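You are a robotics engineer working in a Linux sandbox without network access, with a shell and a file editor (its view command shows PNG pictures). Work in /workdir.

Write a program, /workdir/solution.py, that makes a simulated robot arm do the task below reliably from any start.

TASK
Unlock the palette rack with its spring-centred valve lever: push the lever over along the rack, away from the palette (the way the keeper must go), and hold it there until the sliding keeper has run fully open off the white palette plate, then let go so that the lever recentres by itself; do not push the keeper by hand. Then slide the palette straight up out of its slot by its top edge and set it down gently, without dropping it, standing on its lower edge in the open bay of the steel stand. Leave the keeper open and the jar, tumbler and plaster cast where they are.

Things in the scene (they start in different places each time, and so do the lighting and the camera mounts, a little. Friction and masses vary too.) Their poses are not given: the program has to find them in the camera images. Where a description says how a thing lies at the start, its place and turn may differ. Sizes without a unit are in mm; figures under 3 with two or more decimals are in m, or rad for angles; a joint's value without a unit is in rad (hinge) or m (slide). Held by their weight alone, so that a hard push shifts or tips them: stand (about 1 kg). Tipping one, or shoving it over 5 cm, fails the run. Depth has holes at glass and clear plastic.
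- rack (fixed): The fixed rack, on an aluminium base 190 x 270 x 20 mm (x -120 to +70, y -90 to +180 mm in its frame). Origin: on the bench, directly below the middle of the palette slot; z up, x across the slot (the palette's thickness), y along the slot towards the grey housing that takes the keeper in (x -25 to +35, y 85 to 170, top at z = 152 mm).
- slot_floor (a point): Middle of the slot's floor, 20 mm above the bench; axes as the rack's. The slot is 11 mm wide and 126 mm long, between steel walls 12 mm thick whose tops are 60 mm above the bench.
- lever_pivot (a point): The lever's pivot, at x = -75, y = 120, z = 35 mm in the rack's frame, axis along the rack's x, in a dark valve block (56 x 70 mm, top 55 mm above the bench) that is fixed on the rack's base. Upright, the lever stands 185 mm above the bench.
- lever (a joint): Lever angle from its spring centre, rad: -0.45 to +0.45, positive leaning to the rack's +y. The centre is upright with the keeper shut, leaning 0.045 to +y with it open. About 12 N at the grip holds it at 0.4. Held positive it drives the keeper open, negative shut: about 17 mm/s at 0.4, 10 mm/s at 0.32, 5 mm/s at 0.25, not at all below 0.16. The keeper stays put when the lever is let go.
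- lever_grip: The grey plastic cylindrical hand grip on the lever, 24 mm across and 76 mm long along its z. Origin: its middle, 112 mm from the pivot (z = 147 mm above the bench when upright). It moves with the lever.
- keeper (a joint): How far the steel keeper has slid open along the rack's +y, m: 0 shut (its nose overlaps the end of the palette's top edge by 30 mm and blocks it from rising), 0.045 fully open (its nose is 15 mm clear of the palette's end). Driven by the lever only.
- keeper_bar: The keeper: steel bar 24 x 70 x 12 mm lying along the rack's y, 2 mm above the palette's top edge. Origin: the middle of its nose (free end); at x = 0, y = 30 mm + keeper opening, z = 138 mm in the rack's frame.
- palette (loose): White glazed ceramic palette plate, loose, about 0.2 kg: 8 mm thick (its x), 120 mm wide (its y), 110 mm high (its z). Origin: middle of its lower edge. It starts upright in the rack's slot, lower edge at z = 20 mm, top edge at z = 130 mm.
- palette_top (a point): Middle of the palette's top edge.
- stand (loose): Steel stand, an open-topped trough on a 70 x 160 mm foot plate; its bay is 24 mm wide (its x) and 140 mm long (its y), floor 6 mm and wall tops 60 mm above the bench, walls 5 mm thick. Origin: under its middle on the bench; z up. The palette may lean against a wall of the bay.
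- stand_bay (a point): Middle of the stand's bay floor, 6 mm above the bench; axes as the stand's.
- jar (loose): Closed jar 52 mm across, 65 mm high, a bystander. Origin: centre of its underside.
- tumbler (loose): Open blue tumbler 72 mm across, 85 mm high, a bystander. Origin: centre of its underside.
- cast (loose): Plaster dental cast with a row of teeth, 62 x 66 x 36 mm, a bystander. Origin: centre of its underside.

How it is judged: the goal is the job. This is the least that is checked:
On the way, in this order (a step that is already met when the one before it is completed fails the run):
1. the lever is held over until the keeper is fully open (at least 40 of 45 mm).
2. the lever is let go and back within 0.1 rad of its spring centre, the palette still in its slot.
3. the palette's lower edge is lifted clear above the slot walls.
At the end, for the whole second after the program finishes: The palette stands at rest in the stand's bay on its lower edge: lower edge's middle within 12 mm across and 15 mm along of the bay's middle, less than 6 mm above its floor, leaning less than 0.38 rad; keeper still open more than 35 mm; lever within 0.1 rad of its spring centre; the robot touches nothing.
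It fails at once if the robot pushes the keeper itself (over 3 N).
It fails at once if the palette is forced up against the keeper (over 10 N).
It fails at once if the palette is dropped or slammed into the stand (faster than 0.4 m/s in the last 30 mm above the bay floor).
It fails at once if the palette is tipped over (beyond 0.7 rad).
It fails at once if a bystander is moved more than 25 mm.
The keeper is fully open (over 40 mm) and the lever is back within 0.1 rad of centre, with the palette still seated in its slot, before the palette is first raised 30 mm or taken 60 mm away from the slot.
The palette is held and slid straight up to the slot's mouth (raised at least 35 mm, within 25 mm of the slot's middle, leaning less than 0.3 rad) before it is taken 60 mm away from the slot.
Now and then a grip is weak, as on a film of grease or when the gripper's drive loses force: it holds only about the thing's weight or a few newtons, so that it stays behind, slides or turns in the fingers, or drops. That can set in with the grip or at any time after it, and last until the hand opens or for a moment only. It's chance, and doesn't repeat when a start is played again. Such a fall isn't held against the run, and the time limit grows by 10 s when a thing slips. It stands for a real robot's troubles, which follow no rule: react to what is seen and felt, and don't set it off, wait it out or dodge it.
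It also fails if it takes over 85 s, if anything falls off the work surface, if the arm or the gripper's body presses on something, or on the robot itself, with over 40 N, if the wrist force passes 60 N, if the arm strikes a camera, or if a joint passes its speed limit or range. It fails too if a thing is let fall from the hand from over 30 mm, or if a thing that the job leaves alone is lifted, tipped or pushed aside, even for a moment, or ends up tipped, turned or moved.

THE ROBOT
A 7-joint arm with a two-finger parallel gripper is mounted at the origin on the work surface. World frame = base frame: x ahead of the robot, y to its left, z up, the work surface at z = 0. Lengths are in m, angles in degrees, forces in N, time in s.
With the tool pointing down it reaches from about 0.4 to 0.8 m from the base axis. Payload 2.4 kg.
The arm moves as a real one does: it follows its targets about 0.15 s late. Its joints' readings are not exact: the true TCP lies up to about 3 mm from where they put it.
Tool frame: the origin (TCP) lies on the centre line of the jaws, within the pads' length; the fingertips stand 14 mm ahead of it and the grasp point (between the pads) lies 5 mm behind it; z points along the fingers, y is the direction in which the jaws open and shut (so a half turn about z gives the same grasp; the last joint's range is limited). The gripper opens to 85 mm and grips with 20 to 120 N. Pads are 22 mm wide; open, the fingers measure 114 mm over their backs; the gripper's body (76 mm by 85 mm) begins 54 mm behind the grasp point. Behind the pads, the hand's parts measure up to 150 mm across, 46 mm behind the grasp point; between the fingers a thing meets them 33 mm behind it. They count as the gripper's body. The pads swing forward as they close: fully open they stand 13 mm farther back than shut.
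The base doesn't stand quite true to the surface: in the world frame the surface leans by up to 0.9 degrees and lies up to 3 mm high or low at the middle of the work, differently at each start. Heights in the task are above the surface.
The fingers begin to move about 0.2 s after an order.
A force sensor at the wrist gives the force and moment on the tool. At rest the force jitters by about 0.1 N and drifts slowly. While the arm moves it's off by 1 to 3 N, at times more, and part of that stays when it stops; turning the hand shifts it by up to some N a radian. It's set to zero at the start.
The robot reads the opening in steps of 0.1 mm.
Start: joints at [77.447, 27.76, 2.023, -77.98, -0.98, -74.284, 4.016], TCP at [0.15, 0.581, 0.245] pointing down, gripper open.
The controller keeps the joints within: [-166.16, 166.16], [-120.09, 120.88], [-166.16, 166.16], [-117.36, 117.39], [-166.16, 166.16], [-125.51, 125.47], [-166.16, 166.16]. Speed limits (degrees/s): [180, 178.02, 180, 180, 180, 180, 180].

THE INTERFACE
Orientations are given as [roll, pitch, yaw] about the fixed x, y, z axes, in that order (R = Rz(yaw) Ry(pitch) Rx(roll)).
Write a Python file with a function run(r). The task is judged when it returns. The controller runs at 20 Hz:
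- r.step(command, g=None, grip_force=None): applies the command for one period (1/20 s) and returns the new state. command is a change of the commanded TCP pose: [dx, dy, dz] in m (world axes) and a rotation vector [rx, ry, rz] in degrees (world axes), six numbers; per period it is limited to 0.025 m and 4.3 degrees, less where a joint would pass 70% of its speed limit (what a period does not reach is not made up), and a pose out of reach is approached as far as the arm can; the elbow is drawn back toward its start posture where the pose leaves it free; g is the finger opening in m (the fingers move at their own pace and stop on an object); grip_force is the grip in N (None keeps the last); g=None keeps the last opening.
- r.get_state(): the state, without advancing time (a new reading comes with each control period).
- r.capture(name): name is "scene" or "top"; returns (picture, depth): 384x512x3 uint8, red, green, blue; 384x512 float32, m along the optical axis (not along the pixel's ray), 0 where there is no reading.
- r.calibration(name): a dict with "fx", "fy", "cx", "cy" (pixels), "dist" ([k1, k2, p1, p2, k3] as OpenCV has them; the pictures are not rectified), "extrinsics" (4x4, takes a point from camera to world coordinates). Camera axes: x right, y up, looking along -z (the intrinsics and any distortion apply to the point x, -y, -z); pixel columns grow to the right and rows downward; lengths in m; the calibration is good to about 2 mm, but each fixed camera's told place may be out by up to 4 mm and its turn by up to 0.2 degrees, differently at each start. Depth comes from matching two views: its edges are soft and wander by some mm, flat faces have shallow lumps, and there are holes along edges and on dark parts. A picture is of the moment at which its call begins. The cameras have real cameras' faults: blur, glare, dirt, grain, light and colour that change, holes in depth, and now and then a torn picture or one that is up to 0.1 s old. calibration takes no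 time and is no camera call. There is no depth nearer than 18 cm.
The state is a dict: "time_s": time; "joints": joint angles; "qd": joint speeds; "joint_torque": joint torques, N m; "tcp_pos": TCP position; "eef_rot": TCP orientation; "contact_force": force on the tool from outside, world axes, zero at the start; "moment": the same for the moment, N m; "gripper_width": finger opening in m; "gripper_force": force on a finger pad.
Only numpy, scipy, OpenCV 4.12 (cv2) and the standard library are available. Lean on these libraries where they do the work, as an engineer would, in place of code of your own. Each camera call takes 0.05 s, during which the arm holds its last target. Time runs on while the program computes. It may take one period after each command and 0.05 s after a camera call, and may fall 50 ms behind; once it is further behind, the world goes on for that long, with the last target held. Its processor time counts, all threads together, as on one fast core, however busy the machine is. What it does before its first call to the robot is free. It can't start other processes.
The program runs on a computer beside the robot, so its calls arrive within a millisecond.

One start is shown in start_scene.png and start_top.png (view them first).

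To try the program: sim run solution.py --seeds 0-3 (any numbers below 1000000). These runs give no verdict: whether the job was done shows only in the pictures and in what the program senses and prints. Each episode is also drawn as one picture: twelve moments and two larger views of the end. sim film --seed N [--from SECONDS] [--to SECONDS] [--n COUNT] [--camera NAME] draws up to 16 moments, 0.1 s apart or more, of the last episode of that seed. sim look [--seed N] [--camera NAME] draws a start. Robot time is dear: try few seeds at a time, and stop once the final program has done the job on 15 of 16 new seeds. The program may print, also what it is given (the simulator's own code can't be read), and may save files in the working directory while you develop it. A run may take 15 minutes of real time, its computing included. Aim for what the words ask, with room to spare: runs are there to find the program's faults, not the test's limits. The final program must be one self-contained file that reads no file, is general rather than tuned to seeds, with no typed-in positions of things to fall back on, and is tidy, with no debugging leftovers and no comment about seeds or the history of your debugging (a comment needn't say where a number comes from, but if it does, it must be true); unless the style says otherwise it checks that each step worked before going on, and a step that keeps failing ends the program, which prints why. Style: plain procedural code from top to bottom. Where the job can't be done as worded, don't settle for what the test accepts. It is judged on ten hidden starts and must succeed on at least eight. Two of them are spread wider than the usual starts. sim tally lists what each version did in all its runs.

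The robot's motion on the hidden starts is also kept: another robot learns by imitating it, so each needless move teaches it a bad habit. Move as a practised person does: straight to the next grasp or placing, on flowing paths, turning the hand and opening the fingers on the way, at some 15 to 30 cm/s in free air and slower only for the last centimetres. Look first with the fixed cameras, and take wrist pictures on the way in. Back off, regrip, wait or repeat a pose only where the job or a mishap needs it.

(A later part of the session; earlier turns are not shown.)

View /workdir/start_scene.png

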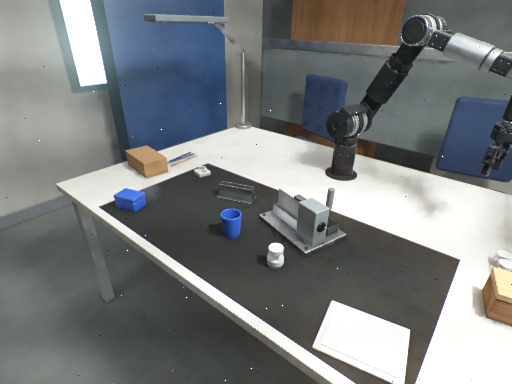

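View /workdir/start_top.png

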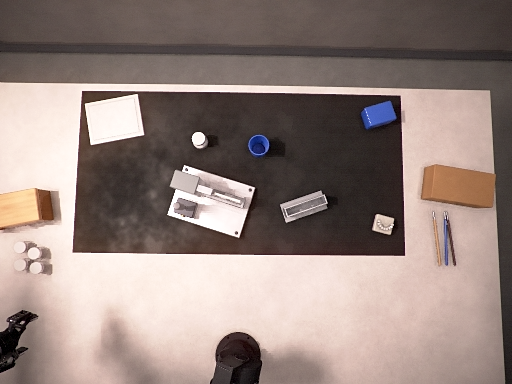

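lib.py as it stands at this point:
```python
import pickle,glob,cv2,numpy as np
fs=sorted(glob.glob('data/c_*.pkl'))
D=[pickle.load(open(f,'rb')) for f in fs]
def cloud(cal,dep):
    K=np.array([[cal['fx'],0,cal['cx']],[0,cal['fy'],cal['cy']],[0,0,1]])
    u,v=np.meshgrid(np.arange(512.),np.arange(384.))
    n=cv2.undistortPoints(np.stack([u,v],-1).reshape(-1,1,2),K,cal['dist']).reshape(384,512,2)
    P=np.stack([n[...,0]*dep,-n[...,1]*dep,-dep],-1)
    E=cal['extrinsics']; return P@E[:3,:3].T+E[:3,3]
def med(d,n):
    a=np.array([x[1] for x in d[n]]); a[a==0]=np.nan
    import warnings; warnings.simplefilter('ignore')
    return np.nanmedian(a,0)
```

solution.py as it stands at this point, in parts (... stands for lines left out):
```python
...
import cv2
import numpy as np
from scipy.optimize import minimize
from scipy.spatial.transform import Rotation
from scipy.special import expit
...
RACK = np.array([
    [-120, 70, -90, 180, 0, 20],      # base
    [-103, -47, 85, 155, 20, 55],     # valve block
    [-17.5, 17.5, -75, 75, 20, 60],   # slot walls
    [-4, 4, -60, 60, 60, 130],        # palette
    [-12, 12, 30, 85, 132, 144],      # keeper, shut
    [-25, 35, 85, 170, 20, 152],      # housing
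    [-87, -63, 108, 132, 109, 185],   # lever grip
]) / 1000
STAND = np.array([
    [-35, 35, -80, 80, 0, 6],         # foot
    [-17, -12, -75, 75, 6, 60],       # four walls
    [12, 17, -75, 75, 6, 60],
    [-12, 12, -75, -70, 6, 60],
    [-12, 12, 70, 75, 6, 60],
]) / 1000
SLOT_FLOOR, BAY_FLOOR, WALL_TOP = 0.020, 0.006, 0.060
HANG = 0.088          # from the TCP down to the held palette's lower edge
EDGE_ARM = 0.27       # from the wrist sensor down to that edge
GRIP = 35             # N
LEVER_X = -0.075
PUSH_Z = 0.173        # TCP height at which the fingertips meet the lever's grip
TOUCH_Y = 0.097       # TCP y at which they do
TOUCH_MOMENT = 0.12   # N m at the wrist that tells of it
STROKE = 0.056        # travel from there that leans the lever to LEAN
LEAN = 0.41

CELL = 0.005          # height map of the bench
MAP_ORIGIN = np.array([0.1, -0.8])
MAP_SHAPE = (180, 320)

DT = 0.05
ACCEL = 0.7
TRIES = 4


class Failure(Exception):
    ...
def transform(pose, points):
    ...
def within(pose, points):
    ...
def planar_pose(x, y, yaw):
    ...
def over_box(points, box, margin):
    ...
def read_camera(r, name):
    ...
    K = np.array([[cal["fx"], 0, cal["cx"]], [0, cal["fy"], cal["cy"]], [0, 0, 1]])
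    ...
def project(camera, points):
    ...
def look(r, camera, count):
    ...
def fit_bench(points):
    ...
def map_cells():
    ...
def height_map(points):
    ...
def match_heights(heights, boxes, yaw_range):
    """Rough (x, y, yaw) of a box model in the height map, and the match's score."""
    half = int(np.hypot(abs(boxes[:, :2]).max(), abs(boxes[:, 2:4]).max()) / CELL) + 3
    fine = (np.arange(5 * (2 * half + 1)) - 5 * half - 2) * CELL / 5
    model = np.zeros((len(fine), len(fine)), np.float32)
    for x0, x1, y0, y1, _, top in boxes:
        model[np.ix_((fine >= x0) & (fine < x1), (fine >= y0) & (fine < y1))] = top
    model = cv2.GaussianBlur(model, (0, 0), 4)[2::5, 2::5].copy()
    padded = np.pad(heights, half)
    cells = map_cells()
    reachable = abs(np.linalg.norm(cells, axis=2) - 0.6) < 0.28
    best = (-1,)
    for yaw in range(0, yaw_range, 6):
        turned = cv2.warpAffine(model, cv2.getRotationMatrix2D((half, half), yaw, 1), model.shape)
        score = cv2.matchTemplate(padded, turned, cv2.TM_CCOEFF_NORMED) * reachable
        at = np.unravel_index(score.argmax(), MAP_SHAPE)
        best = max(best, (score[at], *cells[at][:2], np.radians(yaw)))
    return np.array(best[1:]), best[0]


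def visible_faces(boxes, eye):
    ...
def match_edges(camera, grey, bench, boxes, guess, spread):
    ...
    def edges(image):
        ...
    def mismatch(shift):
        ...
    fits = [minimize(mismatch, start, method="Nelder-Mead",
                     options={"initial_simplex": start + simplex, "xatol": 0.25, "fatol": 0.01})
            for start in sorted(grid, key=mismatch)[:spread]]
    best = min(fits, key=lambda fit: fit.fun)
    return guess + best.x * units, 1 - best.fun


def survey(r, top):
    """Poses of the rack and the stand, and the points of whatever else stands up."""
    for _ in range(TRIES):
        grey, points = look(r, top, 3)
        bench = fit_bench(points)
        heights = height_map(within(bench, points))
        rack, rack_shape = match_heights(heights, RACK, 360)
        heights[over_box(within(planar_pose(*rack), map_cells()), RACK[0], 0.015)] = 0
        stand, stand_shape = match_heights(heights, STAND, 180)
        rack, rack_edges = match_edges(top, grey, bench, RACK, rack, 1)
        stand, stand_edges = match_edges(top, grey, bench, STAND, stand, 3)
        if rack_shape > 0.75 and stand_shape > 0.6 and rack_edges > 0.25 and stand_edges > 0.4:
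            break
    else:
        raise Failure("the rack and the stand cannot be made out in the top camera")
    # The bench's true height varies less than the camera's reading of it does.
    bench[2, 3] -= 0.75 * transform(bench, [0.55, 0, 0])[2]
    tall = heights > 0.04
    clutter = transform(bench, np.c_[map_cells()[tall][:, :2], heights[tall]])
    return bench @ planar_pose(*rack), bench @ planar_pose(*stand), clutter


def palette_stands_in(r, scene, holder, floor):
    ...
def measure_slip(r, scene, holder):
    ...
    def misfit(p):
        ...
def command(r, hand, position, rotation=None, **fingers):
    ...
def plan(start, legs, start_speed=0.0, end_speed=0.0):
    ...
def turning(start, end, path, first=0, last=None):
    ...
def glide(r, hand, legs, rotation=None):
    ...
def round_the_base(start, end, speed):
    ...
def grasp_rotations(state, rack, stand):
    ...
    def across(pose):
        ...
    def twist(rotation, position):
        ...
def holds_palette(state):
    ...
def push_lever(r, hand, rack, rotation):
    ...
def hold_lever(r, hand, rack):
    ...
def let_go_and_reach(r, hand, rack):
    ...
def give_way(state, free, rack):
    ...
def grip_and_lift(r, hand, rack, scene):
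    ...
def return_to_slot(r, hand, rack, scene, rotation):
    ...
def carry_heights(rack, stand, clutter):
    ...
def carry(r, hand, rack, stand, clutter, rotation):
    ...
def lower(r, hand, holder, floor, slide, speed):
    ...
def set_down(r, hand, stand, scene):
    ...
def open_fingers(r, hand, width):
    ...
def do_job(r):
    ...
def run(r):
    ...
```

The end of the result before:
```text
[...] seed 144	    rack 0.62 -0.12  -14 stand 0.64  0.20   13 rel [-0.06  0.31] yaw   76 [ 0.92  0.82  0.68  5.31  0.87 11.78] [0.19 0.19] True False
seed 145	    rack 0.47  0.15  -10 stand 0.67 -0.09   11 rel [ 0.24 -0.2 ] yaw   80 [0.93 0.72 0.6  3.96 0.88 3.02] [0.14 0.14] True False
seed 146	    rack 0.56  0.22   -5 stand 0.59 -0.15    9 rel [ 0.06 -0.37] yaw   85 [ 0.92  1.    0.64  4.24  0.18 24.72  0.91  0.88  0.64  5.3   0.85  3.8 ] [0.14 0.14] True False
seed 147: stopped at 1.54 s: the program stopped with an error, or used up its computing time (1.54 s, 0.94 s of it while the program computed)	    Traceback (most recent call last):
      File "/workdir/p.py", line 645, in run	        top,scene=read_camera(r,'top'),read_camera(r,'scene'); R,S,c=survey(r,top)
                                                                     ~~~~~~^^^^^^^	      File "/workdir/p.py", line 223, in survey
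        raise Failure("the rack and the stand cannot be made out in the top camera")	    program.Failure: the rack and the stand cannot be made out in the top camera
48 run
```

```bash
cd /workdir; python - <<'E'
s=open('solution.py').read()
def sub(a,b,new):
    global s
    i=s.index(a); j=s.index(b,i); s=s[:i]+new+s[j:]
def rep(a,b):
    global s
    assert s.count(a)==1,a; s=s.replace(a,b)
rep('''    reachable = abs(np.linalg.norm(cells, axis=2) - 0.6) < 0.28
''','''    # A normalised match means nothing where the map is flat.
    relief = cv2.blur(heights ** 2, model.shape) - cv2.blur(heights, model.shape) ** 2
    eligible = (relief > 0.1 * model.var()) & (abs(np.linalg.norm(cells, axis=2) - 0.6) < 0.28)
''')
rep('* reachable','* eligible')
sub('def survey','    # The bench','''def find(top, grey, bench, heights, boxes, yaw_range, spread, least_edges):
    """(x, y, yaw) of the best match in the height map that the picture bears out, or None."""
    heights = heights.copy()
    for _ in range(3):
        rough, shape = match_heights(heights, boxes, yaw_range)
        if shape < 0.5:
            break
        place, edges = match_edges(top, grey, bench, boxes, rough, spread)
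        if edges > least_edges:
            return place
        blank(heights, rough, boxes)
    return None


def blank(heights, place, boxes):
    heights[over_box(within(planar_pose(*place), map_cells()), boxes[0], 0.015)] = 0


def survey(r, top):
    """Poses of the rack and the stand, and the points of whatever else stands up."""
    for _ in range(TRIES):
        grey, points = look(r, top, 3)
        bench = fit_bench(points)
        heights = height_map(within(bench, points))
        rack = find(top, grey, bench, heights, RACK, yaw_range=360, spread=2, least_edges=0.25)
        if rack is None:
            continue
        blank(heights, rack, RACK)
        stand = find(top, grey, bench, heights, STAND, yaw_range=180, spread=3, least_edges=0.4)
        if stand is not None:
            break
    else:
        raise Failure("the rack and the stand cannot be made out in the top camera")
''')
open('solution.py','w').write(s)
p=open('p.py').read(); open('p.py','w').write(s+p[p.index('_mh,_me='):].replace('np.round(Q,2)','" ".join("%.2f"%q for q in Q)'))
E
sim run p.py --seeds 101,105,106,109,110,111,114,117,121,124,146,147,123,145,112 | grep -v -e peaks -e printed -e drawn | sed 's/: ran//' | paste - -;  sim run p.py --seeds 200-223 | grep -v -e peaks -e printed -e drawn | sed 's/: ran.*//' | paste - -; wc -l solution.py
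```

```text
seed 101 (2.16 s, 0.56 s of it while the program computed)	    rack 0.62 -0.19    3 stand 0.61  0.25   -5 rel [0.02 0.44] yaw   93 0.93 0.70 4.40 0.56 0.06 15.09 0.54 0.88 68.74 [0.19 0.19] True False
seed 105 (1.95 s, 0.35 s of it while the program computed)	    rack 0.56  0.25    0 stand 0.56 -0.17    1 rel [ 0.01 -0.43] yaw   90 0.92 0.74 3.31 0.86 0.88 1.89 [0.14 0.14] True False
seed 106 (1.97 s, 0.38 s of it while the program computed)	    rack 0.58 -0.11   -1 stand 0.57  0.25  -12 rel [-0.02  0.35] yaw   89 0.92 0.66 4.52 0.85 0.86 3.59 [0.19 0.19] True False
seed 109 (1.98 s, 0.38 s of it while the program computed)	    rack 0.50 -0.22   -6 stand 0.52  0.18    0 rel [-0.02  0.4 ] yaw   84 0.96 0.55 3.74 0.87 0.82 2.64 [0.19 0.19] True False
seed 110 (1.94 s, 0.34 s of it while the program computed)	    rack 0.47 -0.27   -0 stand 0.55  0.14    8 rel [0.09 0.41] yaw   90 0.95 0.35 2.64 0.90 0.86 5.91 [0.19 0.19] True False
seed 111 (2.0 s, 0.4 s of it while the program computed)	    rack 0.64  0.06    5 stand 0.52 -0.33   19 rel [-0.16 -0.37] yaw  -85 0.90 0.70 1.45 0.88 0.83 3.58 [0.14 0.14] True False
seed 114 (1.99 s, 0.39 s of it while the program computed)	    rack 0.54 -0.28    7 stand 0.47  0.20    0 rel [-0.    0.48] yaw   97 0.94 0.75 1.65 0.87 0.86 4.62 [0.19 0.19] True False
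seed 117 (1.96 s, 0.36 s of it while the program computed)	    rack 0.58  0.03   -5 stand 0.45 -0.28   -5 rel [-0.1  -0.32] yaw   85 0.92 0.68 4.87 0.84 0.85 4.04 [0.14 0.14] True False
seed 121 (1.97 s, 0.37 s of it while the program computed)	    rack 0.61  0.10    3 stand 0.46 -0.10   -5 rel [-0.16 -0.2 ] yaw   93 0.89 0.68 2.05 0.87 0.87 5.93 [0.14 0.14] True False
seed 124 (1.95 s, 0.35 s of it while the program computed)	    rack 0.58 -0.07    8 stand 0.72  0.10    4 rel [0.16 0.15] yaw   98 0.93 0.58 5.30 0.59 0.81 4.67 [0.19 0.19] True False
seed 146 (1.98 s, 0.38 s of it while the program computed)	    rack 0.56  0.22   -5 stand 0.59 -0.15    9 rel [ 0.06 -0.37] yaw   85 0.92 0.64 4.23 0.90 0.85 4.09 [0.14 0.14] True False
seed 147 (1.94 s, 0.34 s of it while the program computed)	    rack 0.51 -0.26    2 stand 0.69  0.13    8 rel [0.2  0.38] yaw   92 0.96 0.67 2.80 0.83 0.91 4.69 [0.19 0.19] True False
seed 123 (1.98 s, 0.38 s of it while the program computed)	    rack 0.64 -0.07  -10 stand 0.66  0.22   -9 rel [-0.03  0.3 ] yaw   80 0.93 0.58 2.65 0.68 0.81 0.56 [0.19 0.19] True False
seed 145 (2.05 s, 0.45 s of it while the program computed)	    rack 0.47  0.15  -10 stand 0.67 -0.09   11 rel [ 0.24 -0.2 ] yaw   80 0.93 0.60 3.80 0.72 0.88 3.02 [0.14 0.14] True False
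seed 112 (2.02 s, 0.42 s of it while the program computed)	    rack 0.59  0.21  -16 stand 0.41 -0.13  -10 rel [-0.07 -0.37] yaw   74 0.91 0.60 4.08 0.90 0.60 7.63 [0.14 0.14] True False
15 run	
seed 200	    rack 0.57  0.21  -11 stand 0.63 -0.13   -5 rel [ 0.12 -0.33] yaw   79 0.93 0.69 2.00 0.87 0.85 5.47 [0.14 0.14] True False
seed 201	    rack 0.50  0.11    3 stand 0.58 -0.22    2 rel [ 0.07 -0.33] yaw   93 0.93 0.59 6.34 0.85 0.83 5.59 [0.14 0.14] True False
seed 202	    rack 0.50  0.28    7 stand 0.59 -0.17   14 rel [ 0.04 -0.46] yaw   97 0.92 0.49 3.43 0.85 0.82 2.45 [0.14 0.14] True False
seed 203	    rack 0.64  0.13   -9 stand 0.61 -0.21   -2 rel [ 0.02 -0.34] yaw   81 0.91 0.77 7.25 0.90 0.88 5.83 [0.14 0.14] True False
seed 204	    rack 0.53  0.30   -9 stand 0.50 -0.10   -9 rel [ 0.04 -0.4 ] yaw   81 0.92 0.68 6.08 0.88 0.89 2.10 [0.14 0.14] True False
seed 205	    rack 0.56  0.04  -11 stand 0.66 -0.17  -16 rel [ 0.13 -0.18] yaw   79 0.92 0.67 4.00 0.90 0.79 4.97 [0.14 0.14] True False
seed 206	    rack 0.64  0.25   -6 stand 0.51 -0.22   15 rel [-0.09 -0.48] yaw   84 0.91 0.61 1.99 0.90 0.84 3.19 [0.14 0.14] True False
seed 207	    rack 0.47  0.24    3 stand 0.68 -0.09   -9 rel [ 0.2  -0.34] yaw   93 0.92 0.50 5.82 0.78 0.85 2.95 [0.14 0.14] True False
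seed 208	    rack 0.52  0.20    1 stand 0.54 -0.11   18 rel [ 0.01 -0.31] yaw   91 0.92 0.66 2.28 0.87 0.83 8.11 [0.14 0.14] True False
seed 209	    rack 0.64 -0.12  -17 stand 0.44  0.22    8 rel [-0.29  0.27] yaw   73 0.92 0.73 1.80 0.88 0.89 3.65 [0.22 0.23] True False
seed 210	    rack 0.59 -0.14    4 stand 0.63  0.24   -2 rel [0.07 0.38] yaw   94 0.93 0.63 2.04 0.84 0.87 2.26 [0.19 0.19] True False
seed 211	    rack 0.63  0.25    5 stand 0.61 -0.04    3 rel [-0.05 -0.28] yaw   95 0.90 0.62 5.23 0.92 0.82 2.90 [0.14 0.14] True False
seed 212	    rack 0.51 -0.23   10 stand 0.51  0.12    5 rel [0.06 0.34] yaw  100 0.95 0.47 3.05 0.89 0.70 0.22 [0.19 0.19] True False
seed 213	    rack 0.67 -0.15   -3 stand 0.59  0.25  -17 rel [-0.09  0.4 ] yaw   87 0.92 0.71 1.17 0.85 0.87 1.47 [0.22 0.22] True False
seed 214	    rack 0.62  0.25   14 stand 0.47 -0.06  -19 rel [-0.22 -0.27] yaw  104 0.90 0.75 2.89 0.90 0.84 4.06 [0.14 0.14] True False
seed 215	    rack 0.70  0.14   12 stand 0.51 -0.30    3 rel [-0.28 -0.39] yaw  102 0.88 0.73 4.14 0.82 0.89 1.75 [0.14 0.14] True False
seed 216	    rack 0.55  0.15    3 stand 0.66 -0.20   -1 rel [ 0.09 -0.35] yaw   93 0.93 0.67 3.60 0.66 0.90 6.97 [0.14 0.14] True False
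seed 217	    rack 0.68  0.20    6 stand 0.59 -0.22    9 rel [-0.12 -0.41] yaw   96 0.91 0.67 3.57 0.84 0.86 0.57 [0.14 0.14] True False
seed 218	    rack 0.66  0.24    5 stand 0.64 -0.28  -15 rel [-0.06 -0.51] yaw   95 0.90 0.53 3.57 0.86 0.88 9.63 [0.14 0.14] True False
seed 219	    rack 0.58 -0.25   17 stand 0.63  0.10  -13 rel [0.15 0.32] yaw  107 0.93 0.80 2.96 0.87 0.88 8.64 [0.19 0.19] True False
seed 220	    rack 0.56 -0.26   14 stand 0.65  0.16   19 rel [0.19 0.39] yaw  104 0.93 0.72 3.86 0.90 0.88 3.31 [0.19 0.19] True False
seed 221	    rack 0.65  0.17    6 stand 0.56 -0.27  -12 rel [-0.14 -0.43] yaw   96 0.90 0.64 1.50 0.91 0.84 4.58 [0.14 0.14] True False
seed 222	    rack 0.56 -0.24   13 stand 0.45  0.20    1 rel [-0.01  0.44] yaw  103 0.95 0.73 0.84 0.88 0.87 0.43 [0.19 0.19] True False
seed 223	    rack 0.49 -0.22   -6 stand 0.70  0.06    6 rel [0.18 0.31] yaw   84 0.96 0.52 2.76 0.59 0.80 2.09 [0.19 0.19] True False
24 run	
658 solution.py
```

```bash
cd /workdir; python - <<'E'
s=open('solution.py').read()
def sub(a,b,new):
    global s
    i=s.index(a); j=s.index(b,i); s=s[:i]+new+s[j:]
sub('    padded = np.pad','        at = np.unravel','''    footprint = cv2.dilate((model > 0.003).astype(np.float32), np.ones((5, 5)))
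    cells = map_cells()
    reachable = abs(np.linalg.norm(cells, axis=2) - 0.6) < 0.28
    best = (-1,)
    for yaw in range(0, yaw_range, 6):
        spin = cv2.getRotationMatrix2D((half, half), yaw, 1)
        turned, mask = (cv2.warpAffine(image, spin, model.shape) for image in (model, footprint))
        mask /= mask.sum()
        turned -= (turned * mask).sum()
        contrast = (turned ** 2 * mask).sum()
        relief = cv2.filter2D(heights ** 2, -1, mask) - cv2.filter2D(heights, -1, mask) ** 2
        # Correlation over the footprint, damped where the map is much flatter than the model.
        score = reachable * cv2.filter2D(heights, -1, turned * mask) / np.sqrt(contrast * (relief + 0.1 * contrast))
''')
s=s.replace('''MAP_ORIGIN = np.array([0.1, -0.8])
MAP_SHAPE = (180, 320)''','''MAP_ORIGIN = np.array([0.15, -0.7])
MAP_SHAPE = (160, 280)''')
open('solution.py','w').write(s)
p=open('p.py').read(); open('p.py','w').write(s+p[p.index('_mh,_me='):])
E
OMP_NUM_THREADS=1 python - <<'E'
from solution import *
from lib import D
import types,itertools
for d in D:
    it=itertools.cycle(d['top']); r=types.SimpleNamespace(calibration=lambda n:d[n+'_cal'],capture=lambda n:next(it))
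    g,P=look(r,read_camera(r,'top'),3); B=fit_bench(P); H=height_map(within(B,P)); o=[]
    for bx,t in((RACK,360),(STAND,180),(STAND,180)):
        p,s=match_heights(H,bx,t); blank(H,p,bx); o.append('%.2f %s'%(s,np.round(p,2)))
    print(*o)
E
sim run p.py --seeds 101,110,124,123,145,112,216,223,207,144 | grep -v -e peaks -e printed -e drawn | sed 's/: ran//' | paste - -; cat solution.py
```

```text
0.88 [0.56 0.07 5.97] 0.82 [ 0.6 -0.2  0.1] 0.47 [0.55 0.69 1.47]
0.89 [ 0.55 -0.28  0.21] 0.81 [0.64 0.24 0.  ] 0.46 [0.54 0.68 1.36]
0.87 [0.5  0.25 6.07] 0.85 [ 0.66 -0.13  2.83] 0.46 [0.54 0.69 1.36]
0.89 [ 0.57 -0.31  6.18] 0.85 [0.58 0.12 2.83] 0.47 [0.54 0.68 1.36]
0.89 [ 0.5  -0.29  0.1 ] 0.85 [0.66 0.08 2.93] 0.47 [0.48 0.7  1.57]
0.83 [0.55 0.27 5.97] 0.84 [ 0.62 -0.21  2.93] 0.44 [0.54 0.69 1.47]
0.87 [0.53 0.13 6.18] 0.82 [ 0.6  -0.17  3.04] 0.45 [0.53 0.68 1.36]
0.90 [ 0.55 -0.22  6.18] 0.78 [0.51 0.24 0.21] 0.54 [0.49 0.7  1.57]
0.88 [0.48 0.16 0.21] 0.83 [ 0.57 -0.21  3.04] 0.48 [0.54 0.68 1.36]
0.89 [ 0.56 -0.13  0.1 ] 0.80 [0.68 0.08 0.21] 0.47 [0.55 0.68 1.36]
0.88 [0.52 0.09 6.07] 0.77 [ 0.59 -0.28  0.31] 0.49 [0.54 0.69 1.47]
0.88 [0.54 0.11 5.97] 0.85 [ 0.62 -0.17  2.93] 0.47 [0.48 0.69 1.68]
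seed 101 (2.49 s, 0.89 s of it while the program computed)	    rack 0.62 -0.19    3 stand 0.61  0.25   -5 rel [0.02 0.44] yaw   93 0.88 0.70 4.40 0.78 0.91 5.11 [0.19 0.19] True False
seed 110 (2.46 s, 0.86 s of it while the program computed)	    rack 0.47 -0.27   -0 stand 0.55  0.14    8 rel [0.09 0.41] yaw   90 0.89 0.35 2.64 0.83 0.86 5.91 [0.19 0.19] True False
seed 124 (2.44 s, 0.84 s of it while the program computed)	    rack 0.58 -0.07    8 stand 0.72  0.10    4 rel [0.16 0.15] yaw   98 0.90 0.57 0.51 0.82 0.81 4.67 [0.19 0.19] True False
seed 123 (2.48 s, 0.88 s of it while the program computed)	    rack 0.64 -0.07  -10 stand 0.66  0.22   -9 rel [-0.03  0.3 ] yaw   80 0.88 0.58 2.65 0.83 0.81 4.77 [0.19 0.19] True False
seed 145 (2.54 s, 0.94 s of it while the program computed)	    rack 0.47  0.15  -10 stand 0.67 -0.09   11 rel [ 0.24 -0.2 ] yaw   80 0.87 0.60 3.80 0.78 0.88 3.02 [0.14 0.14] True False
seed 112 (2.52 s, 0.92 s of it while the program computed)	    rack 0.59  0.21  -16 stand 0.41 -0.13  -10 rel [-0.07 -0.37] yaw   74 0.87 0.60 4.08 0.82 0.60 7.63 [0.14 0.14] True False
seed 216 (2.46 s, 0.86 s of it while the program computed)	    rack 0.55  0.15    3 stand 0.66 -0.20   -1 rel [ 0.09 -0.35] yaw   93 0.87 0.67 3.60 0.83 0.90 6.97 [0.14 0.14] True False
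seed 223 (2.46 s, 0.86 s of it while the program computed)	    rack 0.49 -0.22   -6 stand 0.70  0.06    6 rel [0.18 0.31] yaw   84 0.91 0.52 2.76 0.83 0.80 2.09 [0.19 0.19] True False
seed 207 (2.49 s, 0.89 s of it while the program computed)	    rack 0.47  0.24    3 stand 0.68 -0.09   -9 rel [ 0.2  -0.34] yaw   93 0.86 0.50 7.20 0.79 0.85 2.25 [0.14 0.14] True False
seed 144 (2.5 s, 0.9 s of it while the program computed)	    rack 0.62 -0.12  -14 stand 0.64  0.20   13 rel [-0.06  0.31] yaw   76 0.88 0.68 5.65 0.84 0.87 6.97 [0.19 0.19] True False
10 run	
"""Unlock the palette rack with its lever and move the palette to the stand.

The top camera places the rack and the stand. The closed fingers lean on the lever
until the keeper is felt to stop. Touching the lever and the palette corrects the
camera's offset, and the scene camera checks how the palette hangs in the hand.
Lengths are in metres, angles in radians, poses are 4x4 matrices.
"""
import cv2
import numpy as np
from scipy.optimize import minimize
from scipy.spatial.transform import Rotation
from scipy.special import expit

# Boxes (x0, x1, y0, y1, z0, z1), each in its thing's own frame.
RACK = np.array([
    [-120, 70, -90, 180, 0, 20],      # base
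    [-103, -47, 85, 155, 20, 55],     # valve block
    [-17.5, 17.5, -75, 75, 20, 60],   # slot walls
    [-4, 4, -60, 60, 60, 130],        # palette
    [-12, 12, 30, 85, 132, 144],      # keeper, shut
    [-25, 35, 85, 170, 20, 152],      # housing
    [-87, -63, 108, 132, 109, 185],   # lever grip
]) / 1000
STAND = np.array([
    [-35, 35, -80, 80, 0, 6],         # foot
    [-17, -12, -75, 75, 6, 60],       # four walls
    [12, 17, -75, 75, 6, 60],
    [-12, 12, -75, -70, 6, 60],
    [-12, 12, 70, 75, 6, 60],
]) / 1000
SLOT_FLOOR, BAY_FLOOR, WALL_TOP = 0.020, 0.006, 0.060
HANG = 0.088          # from the TCP down to the held palette's lower edge
EDGE_ARM = 0.27       # from the wrist sensor down to that edge
GRIP = 35             # N

LEVER_X = -0.075
PUSH_Z = 0.173        # TCP height at which the fingertips meet the lever's grip
TOUCH_Y = 0.097       # TCP y at which they do
TOUCH_MOMENT = 0.12   # N m at the wrist that tells of it
STROKE = 0.056        # travel from there that leans the lever to LEAN
LEAN = 0.41

CELL = 0.005          # height map of the bench
MAP_ORIGIN = np.array([0.15, -0.7])
MAP_SHAPE = (160, 280)

DT = 0.05
ACCEL = 0.7
TRIES = 4


class Failure(Exception):
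    """A step cannot be completed."""


# ---------------------------------------------------------------- geometry

def transform(pose, points):
    return np.asarray(points) @ pose[:3, :3].T + pose[:3, 3]


def within(pose, points):
    """World points in the frame of pose."""
    return (np.asarray(points) - pose[:3, 3]) @ pose[:3, :3]


def planar_pose(x, y, yaw):
    c, s = np.cos(yaw), np.sin(yaw)
    return np.array([[c, -s, 0, x], [s, c, 0, y], [0, 0, 1, 0], [0, 0, 0, 1]])


def over_box(points, box, margin):
    x, y = points[..., 0], points[..., 1]
    return (x > box[0] - margin) & (x < box[1] + margin) & (y > box[2] - margin) & (y < box[3] + margin)


# ---------------------------------------------------------------- vision

def read_camera(r, name):
    cal = r.calibration(name)
    K = np.array([[cal["fx"], 0, cal["cx"]], [0, cal["fy"], cal["cy"]], [0, 0, 1]])
    dist = np.asarray(cal["dist"], float)
    pose = np.asarray(cal["extrinsics"]) @ np.diag([1, -1, -1, 1])
    pixels = np.mgrid[:384, :512][::-1].reshape(2, -1).T.astype(np.float32)
    flat = cv2.undistortPoints(pixels[:, None], K, dist).reshape(384, 512, 2)
    rays = np.dstack([flat, np.ones((384, 512))]) @ pose[:3, :3].T
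    return {"name": name, "K": K, "dist": dist, "pose": pose, "rays": rays}


def project(camera, points):
    local = within(camera["pose"], points).reshape(-1, 3)
    return cv2.projectPoints(local, np.zeros(3), np.zeros(3), camera["K"], camera["dist"])[0][:, 0]


def look(r, camera, count):
    """Grey picture and world points, each the median of count shots."""
    shots = [r.capture(camera["name"]) for _ in range(count)]
    grey = np.median([cv2.cvtColor(picture, cv2.COLOR_RGB2GRAY) for picture, _ in shots], axis=0)
    depths = np.sort([depth for _, depth in shots], axis=0)
    middle = (count + (depths == 0).sum(0).clip(0, count - 1)) // 2
    depth = np.take_along_axis(depths, middle[None], 0)[0]
    points = camera["pose"][:3, 3] + camera["rays"][depth > 0] * depth[depth > 0, None]
    return grey.astype(np.float32), points


def fit_bench(points):
    x, y, z = points[::7].T
    near = (x > 0.2) & (x < 0.85) & (abs(y) < 0.55) & (abs(z) < 0.03)
    A, z = np.c_[x, y, np.ones_like(x)][near], z[near]
    keep = np.ones(len(z), bool)
    for band in (0.012, 0.008, 0.006, 0.006):
        plane = np.linalg.lstsq(A[keep], z[keep], rcond=None)[0]
        keep = abs(A @ plane - z) < band
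    bench = np.eye(4)
    bench[:3, :3] = Rotation.from_rotvec([plane[1], -plane[0], 0]).as_matrix()
    bench[2, 3] = plane[2]
    return bench


def map_cells():
    """The height map's cell centres as points on the bench."""
    return np.dstack([*(np.indices(MAP_SHAPE) * CELL + MAP_ORIGIN[:, None, None]), np.zeros(MAP_SHAPE)])


def height_map(points):
    cells = np.rint((points[:, :2] - MAP_ORIGIN) / CELL).astype(int)
    inside = (cells >= 0).all(1) & (cells < MAP_SHAPE).all(1) & (points[:, 2] < 0.21)
    heights = np.zeros(MAP_SHAPE, np.float32)
    np.maximum.at(heights, tuple(cells[inside].T), points[inside, 2].astype(np.float32))
    return heights


def match_heights(heights, boxes, yaw_range):
    """Rough (x, y, yaw) of a box model in the height map, and the match's score."""
    half = int(np.hypot(abs(boxes[:, :2]).max(), abs(boxes[:, 2:4]).max()) / CELL) + 3
    fine = (np.arange(5 * (2 * half + 1)) - 5 * half - 2) * CELL / 5
    model = np.zeros((len(fine), len(fine)), np.float32)
    for x0, x1, y0, y1, _, top in boxes:
        model[np.ix_((fine >= x0) & (fine < x1), (fine >= y0) & (fine < y1))] = top
    model = cv2.GaussianBlur(model, (0, 0), 4)[2::5, 2::5].copy()
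    footprint = cv2.dilate((model > 0.003).astype(np.float32), np.ones((5, 5)))
    cells = map_cells()
    reachable = abs(np.linalg.norm(cells, axis=2) - 0.6) < 0.28
    best = (-1,)
    for yaw in range(0, yaw_range, 6):
        spin = cv2.getRotationMatrix2D((half, half), yaw, 1)
        turned, mask = (cv2.warpAffine(image, spin, model.shape) for image in (model, footprint))
        mask /= mask.sum()
        turned -= (turned * mask).sum()
        contrast = (turned ** 2 * mask).sum()
        relief = cv2.filter2D(heights ** 2, -1, mask) - cv2.filter2D(heights, -1, mask) ** 2
        # Correlation over the footprint, damped where the map is much flatter than the model.
        score = reachable * cv2.filter2D(heights, -1, turned * mask) / np.sqrt(contrast * (relief + 0.1 * contrast))
        at = np.unravel_index(score.argmax(), MAP_SHAPE)
        best = max(best, (score[at], *cells[at][:2], np.radians(yaw)))
    return np.array(best[1:]), best[0]


def visible_faces(boxes, eye):
    """Corners of the faces turned to an eye above the boxes, in painting order."""
    faces = []
    for box in boxes:
        corners = np.stack(np.meshgrid(box[:2], box[2:4], box[4:], indexing="ij"), axis=-1)
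        for axis, side in np.ndindex(3, 2):
            level, normal = box[2 * axis + side], 2 * side - 1
            if (eye[axis] - level) * normal > 0:
                order = (box[5], axis == 2, level * normal > 0)
                faces.append((order, corners.take(side, axis).reshape(4, 3)[[0, 1, 3, 2]]))
    return np.array([quad for _, quad in sorted(faces, key=lambda face: face[0])])


def match_edges(camera, grey, bench, boxes, guess, spread):
    """Refine (x, y, yaw) by drawing the model, every face in whatever shade fits best.

    Returns it with the share of the picture's edges that the drawing explains.
    """
    fine = 5
    units = np.array([0.001, 0.001, 0.01])
    pose = bench @ planar_pose(*guess)
    faces = visible_faces(boxes, within(pose, camera["pose"][:3, 3]))
    outline = project(camera, transform(pose, faces))
    corner = np.maximum(outline.min(0).astype(int) - 5, 0)
    end = outline.max(0).astype(int) + 7
    patch = grey[corner[1]:end[1], corner[0]:end[0]]
    h, w = patch.shape
    count = len(faces) + 1
    bins = np.arange(h * w).reshape(h, w).repeat(fine, 0).repeat(fine, 1) * count

    def edges(image):
        image = cv2.GaussianBlur(image, (5, 5), 0.7)
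        return (image - cv2.blur(image, (5, 5))).reshape(h * w, -1)

    target = edges(patch)[:, 0]

    def mismatch(shift):
        quads = project(camera, transform(bench @ planar_pose(*(guess + shift * units)), faces))
        quads = np.rint(((quads - corner + 0.5) * fine - 0.5) * 16).astype(np.int32)
        labels = np.zeros(bins.shape, np.uint8)
        for i, quad in enumerate(quads.reshape(-1, 4, 2)):
            cv2.fillConvexPoly(labels, quad, i + 1, shift=4)
        cover = np.bincount((bins + labels).ravel(), minlength=h * w * count)
        A = edges(cover.reshape(h, w, count).astype(np.float32) / fine ** 2)
        shades = np.linalg.solve(A.T @ A + 0.02 * np.eye(count), A.T @ target)
        return 1 - (A.T @ target) @ shades / (target @ target)

    grid = 3.0 * np.mgrid[-spread:spread + 1, -spread:spread + 1, -1:2].reshape(3, -1).T
    simplex = np.vstack([np.zeros(3), 2 * np.eye(3)]) - 0.5
    fits = [minimize(mismatch, start, method="Nelder-Mead",
                     options={"initial_simplex": start + simplex, "xatol": 0.25, "fatol": 0.01})
            for start in sorted(grid, key=mismatch)[:spread]]
    best = min(fits, key=lambda fit: fit.fun)
    return guess + best.x * units, 1 - best.fun


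def find(top, grey, bench, heights, boxes, yaw_range, spread, least_edges):
    """(x, y, yaw) of the best match in the height map that the picture bears out, or None."""
    heights = heights.copy()
    for _ in range(3):
        rough, shape = match_heights(heights, boxes, yaw_range)
        if shape < 0.5:
            break
        place, edges = match_edges(top, grey, bench, boxes, rough, spread)
        if edges > least_edges:
            return place
        blank(heights, rough, boxes)
    return None


def blank(heights, place, boxes):
    heights[over_box(within(planar_pose(*place), map_cells()), boxes[0], 0.015)] = 0


def survey(r, top):
    """Poses of the rack and the stand, and the points of whatever else stands up."""
    for _ in range(TRIES):
        grey, points = look(r, top, 3)
        bench = fit_bench(points)
        heights = height_map(within(bench, points))
        rack = find(top, grey, bench, heights, RACK, yaw_range=360, spread=2, least_edges=0.25)
        if rack is None:
            continue
        blank(heights, rack, RACK)
        stand = find(top, grey, bench, heights, STAND, yaw_range=180, spread=3, least_edges=0.4)
        if stand is not None:
            break
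    else:
        raise Failure("the rack and the stand cannot be made out in the top camera")
    # The bench's true height varies less than the camera's reading of it does.
    bench[2, 3] -= 0.75 * transform(bench, [0.55, 0, 0])[2]
    tall = heights > 0.04
    clutter = transform(bench, np.c_[map_cells()[tall][:, :2], heights[tall]])
    return bench @ planar_pose(*rack), bench @ planar_pose(*stand), clutter


def palette_stands_in(r, scene, holder, floor):
    """Whether the scene camera sees the palette standing out of the slot or the bay."""
    for _ in range(2):
        x, y, z = within(holder, look(r, scene, 1)[1]).T
        seen = y[(abs(x) < 0.035) & (abs(y) < 0.07) & (z > WALL_TOP + 0.02) & (z < floor + 0.11)]
        if len(seen) > 30 and np.ptp(np.percentile(seen, [5, 95])) > 0.06:
            return True
    return False


def measure_slip(r, scene, holder):
    """How far the held palette has slid down in the fingers, and turned about the holder's x.

    Fits its outline to the depth pixels that lie in its plane; (0, 0) if too few do.
    """
    frame = holder.copy()
    frame[:3, 3] = r.get_state()["tcp_pos"]
    depth = r.capture("scene")[1]
    window = project(scene, transform(frame, [[0, y, z] for y in (-0.1, 0.1) for z in (-0.15, 0.05)]))
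    (left, top), (right, bottom) = window.min(0).astype(int).clip(0), window.max(0).astype(int).clip(0)
    depth = depth[top:bottom, left:right]
    rays, depth = scene["rays"][top:bottom, left:right][depth > 0] @ frame[:3, :3], depth[depth > 0]
    eye = within(frame, scene["pose"][:3, 3])
    x, y, z = (eye + rays * depth[:, None]).T
    walls = WALL_TOP + 0.01 - within(holder, frame[:3, 3])[2]
    face = (abs(x) < 0.025) & (abs(y) < 0.05) & (z > max(walls, -0.07)) & (z < -0.018)
    if face.sum() < 40:
        return 0.0, 0.0
    reach = (np.median(x[face]) - eye[0]) / rays[:, 0]
    _, y, z = (eye + rays * reach[:, None]).T
    hand = (z > 0.03) | ((z > -0.015) & (abs(y) < 0.03))
< truncated lines 309-357 >
    return np.array([np.interp(ticks, t, axis) for axis in path.T]).T


def turning(start, end, path, first=0, last=None):
    """The path, slowed if need be, with rotations easing from start to end over path[first:last]."""
    last = len(path) if last is None else last
    turn = (end * start.inv()).as_rotvec()
    needed = int(1.5 * np.linalg.norm(turn) / np.radians(4.0)) + 1
    stretch = max(1.0, needed / max(last - first, 1))
    index = np.linspace(0, len(path) - 1, int(np.ceil(len(path) * stretch)))
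    path = np.array([np.interp(index, np.arange(len(path)), axis) for axis in path.T]).T
    u = np.clip((index - first) / max(last - first - 1, 1), 0, 1)[:, None]
    return zip(path, Rotation.from_rotvec(turn * u * u * (3 - 2 * u)) * start)


def glide(r, hand, legs, rotation=None):
    rotation = hand["rotation"] if rotation is None else rotation
    for position, turned in turning(hand["rotation"], rotation, plan(hand["position"], legs)):
        command(r, hand, position, turned)


def round_the_base(start, end, speed):
    """A leg that bows a long move outwards where it would fold the arm too tightly."""
    chord = (end - start)[:2]
    u = -start[:2] @ chord / (chord @ chord)
    via = start + u * (end - start)
    radius = np.linalg.norm(via[:2])
    if not 0.15 < u < 0.85 or radius > 0.41:
        return []
    via[:2] *= (0.82 - radius) / radius
    return [(via, speed, 0.4)]


def grasp_rotations(state, rack, stand):
    """Downward hand rotations with the jaws across the rack and across the stand.

    Of the two equal grasps, the one that turns the hand less is taken, unless it
    brings the last joint near its limit.
    """
    def across(pose):
        return [Rotation.from_matrix(pose[:3, :3]) * Rotation.from_euler("xz", [180, yaw], degrees=True)
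                for yaw in (90, -90)]

    def twist(rotation, position):
        x_axis = rotation.apply([1, 0, 0])
        return np.angle(complex(*position[:2]) / complex(*x_axis[:2]), deg=True)

    now = Rotation.from_euler("xyz", state["eef_rot"], degrees=True)
    offset = state["joints"][6] - twist(now, state["tcp_pos"])
    options = []
    for at_rack in across(rack):
        at_stand = min(across(stand), key=lambda rotation: (rotation * at_rack.inv()).magnitude())
        wrist = max(abs(twist(at_rack, rack[:3, 3]) + offset), abs(twist(at_stand, stand[:3, 3]) + offset))
        options.append((max(wrist, 135), (at_rack * now.inv()).magnitude(), at_rack, at_stand))
    return min(options, key=lambda option: option[:2])[2:]


def holds_palette(state):
    return 0.004 < state["gripper_width"] < 0.012


# ---------------------------------------------------------------- the lever

def push_lever(r, hand, rack, rotation):
    """Come down beside the lever and lean it over; returns the rack's felt offset along y."""
    speed = 0.07
    above = transform(rack, [LEVER_X, 0.066, 0.235])
    path = plan(hand["position"], round_the_base(hand["position"], above, 0.3) + [
        (above, 0.3, 0.05),
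        (transform(rack, [LEVER_X, 0.064, PUSH_Z]), 0.2, 0.02),
        (transform(rack, [LEVER_X, 0.076, PUSH_Z]), speed, 0)], end_speed=speed)
    moments = []
    for position, turned in turning(hand["rotation"], rotation, path, last=len(path) - 10):
        moments.append(command(r, hand, position, turned, g=0.0, grip_force=GRIP)["moment"])
    free = np.median(moments[-8:], axis=0)

    y, goal, touch = within(rack, hand["position"])[1], TOUCH_Y + 0.03, None
    while goal - y > 0.0003:
        y += min(speed * DT, 0.5 * (goal - y))
        sink = 0.004 * max(0, (y - TOUCH_Y) / STROKE) ** 2    # follow the grip's arc
        state = command(r, hand, transform(rack, [LEVER_X, y, PUSH_Z - sink]))
        load = (free - state["moment"]) @ rack[:3, 0]
        if touch is None and load > TOUCH_MOMENT:
            touch = within(rack, state["tcp_pos"])[1] - speed * DT / 2
            goal = touch + STROKE
        if touch is not None and load < TOUCH_MOMENT / 2:    # it was only a jolt
            goal, touch = TOUCH_Y + 0.03, None
        if load > 3.0:    # the lever is at its stop
            break
    if touch is None or abs(touch - TOUCH_Y) > 0.02:
        raise Failure("the lever was not felt where it was seen")
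    return touch - TOUCH_Y


def hold_lever(r, hand, rack):
    """Hold the lever until the keeper has run open.

    The spring's centre follows the keeper, so the load eases while the keeper
    runs and levels off when it reaches its end.
    """
    for _ in range(5):
        command(r, hand, hand["position"])
    push = rack[:3, :3] @ [0, np.cos(LEAN), -np.sin(LEAN)]
    loads = []
    while len(loads) * DT < 7:
        loads.append(-command(r, hand, hand["position"])["contact_force"] @ push)
        t = np.arange(len(loads)) * DT
        if t[-1] < 2.3:
            continue
        knees = t[10::2]
        ramps = np.minimum(t, knees[:, None])
        ramps -= ramps.mean(1, keepdims=True)
        slopes = ramps @ loads / (ramps ** 2).sum(1)
        best = np.argmax(slopes * (ramps @ loads))
        if t[-1] - knees[best] > 0.7 and -slopes[best] * knees[best] > 0.25:
            return
    # Under such a load the lever leans far enough for the keeper to have arrived by now.
    if min(loads) < 6.5:
        raise Failure("the lever was not held over far enough to open the keeper")


def let_go_and_reach(r, hand, rack):
    """Draw away from the lever, which springs back, and go on down over the palette."""
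    path = plan(hand["position"], [
        (transform(rack, [LEVER_X, 0.095, PUSH_Z + 0.015]), 0.13, 0.025),
        (transform(rack, [0, 0, 0.178]), 0.22, 0.04),
        (transform(rack, [0, 0, SLOT_FLOOR + HANG]), 0.12, 0)])
    for position in path:
        command(r, hand, position, g=0.04 if within(rack, position)[1] < 0.09 else None)


# ---------------------------------------------------------------- the palette

def give_way(state, free, rack):
    """A small step across the slot that eases the sideways load on the palette."""
    load = (state["contact_force"] - free) @ rack[:3, 0]
    return rack[:3, 0] * np.clip(0.00012 * (load - np.clip(load, -0.7, 0.7)), -0.0012, 0.0012)


def grip_and_lift(r, hand, rack, scene):
    """Grip the palette and slide it up to the slot's mouth; False if the grip does not hold."""
    forces = [command(r, hand, hand["position"], g=0.0, grip_force=GRIP)["contact_force"] for _ in range(5)]
    free = np.mean(forces[2:], axis=0)
    state, firm = r.get_state(), 0
    for _ in range(20):
        state = command(r, hand, hand["position"] + give_way(state, free, rack))
        firm = firm + 1 if holds_palette(state) and state["gripper_force"] > GRIP / 2 else 0
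        if firm >= 3 and np.linalg.norm(give_way(state, free, rack)) < 0.0003:
            break
    if not firm:
        return False

    speed, weak = 0.0, 0
    while within(rack, hand["position"])[2] < WALL_TOP + HANG + 0.004:
        speed = min(0.08, speed + 0.012)
        state = command(r, hand, hand["position"] + rack[:3, 2] * speed * DT + give_way(state, free, rack))
        weak = weak + 1 if state["gripper_force"] < GRIP / 4 else 0
        if weak > 2 or not holds_palette(state) or (free - state["contact_force"])[2] > 12:
            return False
    return measure_slip(r, scene, rack)[0] < 0.02


def return_to_slot(r, hand, rack, scene, rotation):
    """After a poor grip, leave the palette seated in its slot with the open fingers round it."""
    if holds_palette(r.get_state()):
        lower(r, hand, rack, SLOT_FLOOR, 0.015, 0.0)
    open_fingers(r, hand, 0.04)
    if not palette_stands_in(r, scene, rack, SLOT_FLOOR):
        raise Failure("the palette slipped out of the fingers and stands in neither slot nor bay")
    x, y, z = within(rack, hand["position"])
    legs = []
    if np.hypot(x, y) > 0.01:
        x, y = 0, 0
        legs.append((transform(rack, [x, y, z]), 0.2, 0.04))
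    legs.append((transform(rack, [x, y, SLOT_FLOOR + HANG]), 0.12, 0))
    glide(r, hand, legs, rotation)


def carry_heights(rack, stand, clutter):
    """Heights of the palette's lower edge, at the rack and at the stand, that clear all between."""
    u = np.linspace(0.02, 1, 50)[:, None, None]
    edge = np.outer(np.linspace(-0.06, 0.06, 7), [0, 1, 0])
    facing = np.sign(rack[:3, 1] @ stand[:3, 1])
    swept = (1 - u) * transform(rack, edge) + u * transform(stand, facing * edge)
    tops = np.full(len(u), WALL_TOP)
    for box in RACK[-2:]:
        tops = np.maximum(tops, box[5] * over_box(within(rack, swept), box, 0.02).any(1))
    near = np.linalg.norm(swept[:, :, None, :2] - clutter[:, :2], axis=3).min(1) < 0.03
    tops = np.maximum(tops, (near * clutter[:, 2]).max(1, initial=0))
    needed = np.maximum(tops + 0.04, 0.135)
    u = u.ravel()
    return needed.max(), ((needed - needed.max() * (1 - u)) / u).max()


def carry(r, hand, rack, stand, clutter, rotation):
    """Carry the palette from the slot's mouth to above the bay; False if it falls."""
    x, y, _ = within(rack, hand["position"])
    high, low = carry_heights(rack, stand, clutter)
    start, end = transform(rack, [x, y, high + HANG]), transform(stand, [0, 0, low + HANG])
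    path = plan(hand["position"], [(start, 0.25, 0.04)] + round_the_base(start, end, 0.28) + [
        (end, 0.28, 0.04), (transform(stand, [0, 0, 0.095 + HANG]), 0.2, 0)], 0.08, 0.07)
    first = np.argmax(np.linalg.norm((path - start)[:, :2], axis=1) > 0.004)
    squeeze = None
    for position, turned in turning(hand["rotation"], rotation, path, first, len(path) - 3):
        state = command(r, hand, position, turned, grip_force=squeeze)
        if state["gripper_width"] < 0.003:
            return False
        if state["gripper_force"] < GRIP / 4:
            squeeze = 2 * GRIP
    return True


def lower(r, hand, holder, floor, slide, speed):
    """Lower the palette, slowly past the rim and near the floor, until it touches something.

    slide is how much lower than usual it hangs. Returns the TCP's height at the touch
    and the end (+1 or -1 along y) that touched, or None if the palette fell.
    """
    states = [r.get_state()]
    while True:
        edge = within(holder, hand["position"])[2] - HANG
        if edge > WALL_TOP - 0.005:
            limit = np.clip(5 * (edge - slide - WALL_TOP), 0.03, 0.07)
        else:
            limit = 0.045
        speed = min(speed + 0.02, limit, max(5 * (edge - slide - floor), 0.012))
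        state = command(r, hand, hand["position"] - holder[:3, 2] * speed * DT)
        if state["gripper_width"] < 0.003:
            return None
        force, moment = ((state[key] - np.median([s[key] for s in states[-12:]], axis=0)) @ holder[:3, :3]
                         for key in ("contact_force", "moment"))
        # In a weak grip the floor pushes the palette up between the fingers unfelt.
        if force[2] > 3.5 or edge < floor - 0.008:
            ahead = (state["tcp_pos"] - hand["position"]) @ holder[:3, 2]
            command(r, hand, hand["position"] + holder[:3, 2] * ahead)
            return within(holder, state["tcp_pos"])[2], np.copysign(1, moment[0] - EDGE_ARM * force[1])
        states.append(state)


def set_down(r, hand, stand, scene):
    """Lower the palette on to the bay's floor; False if it falls from the fingers."""
    shifts = [(0, 0.009), (0.007, 0.004), (-0.007, 0.004), (0, 0.016)]
    speed, away, across, along = 0.07, 0, 0, 0
    for _ in range(7):
        slide, turn = measure_slip(r, scene, stand)
        slide = slide if slide > 0.012 else 0.0
        rotation = hand["rotation"]
        # The turn is seen only roughly: a slight one counts once the palette has caught.
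        askew = abs(turn) > (0.11 if away else 0.18)
        if askew:
            print("The palette has turned in the fingers; levelling it.")
            rotation = Rotation.from_rotvec(-turn * stand[:3, 0]) * rotation
        elif away:
            across, along = shifts.pop(0)
            shifts.append((across, along))
        if away or askew:
            hover = transform(stand, [across, away * along, WALL_TOP + HANG + slide + 0.02])
            glide(r, hand, [(hover, 0.05, 0)], rotation)
            speed = 0.0

        touch = lower(r, hand, stand, BAY_FLOOR, slide, speed)
        if touch is None:
            return False
        height, end = touch
        above_floor = height - HANG - BAY_FLOOR
        if 0.012 < above_floor < 0.04:    # it may have slid on the way down
            slide = measure_slip(r, scene, stand)[0]
        if above_floor < 0.04 and above_floor - max(slide, 0) <= 0.012:
            return True
        print("The palette caught on the stand; lifting it to try again.")
        away = away or -end
        rise = max(0.015, WALL_TOP + HANG + slide + 0.025 - height)
        glide(r, hand, [(hand["position"] + stand[:3, 2] * rise, 0.1, 0)])
    raise Failure("the palette does not go into the bay")


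def open_fingers(r, hand, width):
    for _ in range(20):
        if command(r, hand, hand["position"], g=width)["gripper_width"] > width - 0.012:
            return
    raise Failure("the fingers do not open")


# ---------------------------------------------------------------- the job

def do_job(r):
    top, scene = read_camera(r, "top"), read_camera(r, "scene")
    rack, stand, clutter = survey(r, top)
    state = r.get_state()
    hand = {"position": np.array(state["tcp_pos"]),
            "rotation": Rotation.from_euler("xyz", state["eef_rot"], degrees=True)}
    at_rack, at_stand = grasp_rotations(state, rack, stand)

    offset = push_lever(r, hand, rack, at_rack) * rack[:3, 1]
    rack[:3, 3] += offset
    stand[:3, 3] += offset
    hold_lever(r, hand, rack)
    let_go_and_reach(r, hand, rack)

    for _ in range(TRIES):
        if grip_and_lift(r, hand, rack, scene):
            # The hand gave way to the slot by the camera's offset across it.
            bay = stand.copy()
            bay[:3, 3] += within(rack, hand["position"])[0] * rack[:3, 0]
            if carry(r, hand, rack, bay, clutter, at_stand) and set_down(r, hand, bay, scene):
                break
            for _ in range(8):    # let the fallen palette come to rest
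                command(r, hand, hand["position"])
            if palette_stands_in(r, scene, bay, BAY_FLOOR):
                print("The palette slipped from the fingers into the bay.")
                break
        print("The grip did not hold.")
        return_to_slot(r, hand, rack, scene, at_rack)
    else:
        raise Failure("the palette keeps slipping back into its slot")

    open_fingers(r, hand, 0.05)
    glide(r, hand, [(hand["position"] + stand[:3, 2] * 0.075, 0.2, 0)])
    if not palette_stands_in(r, scene, stand, BAY_FLOOR):
        raise Failure("the palette is not seen standing in the bay")


def run(r):
    try:
        do_job(r)
        print("Done: the palette stands in the bay.")
    except Failure as failure:
        print(f"Stopped: {failure}.")
```

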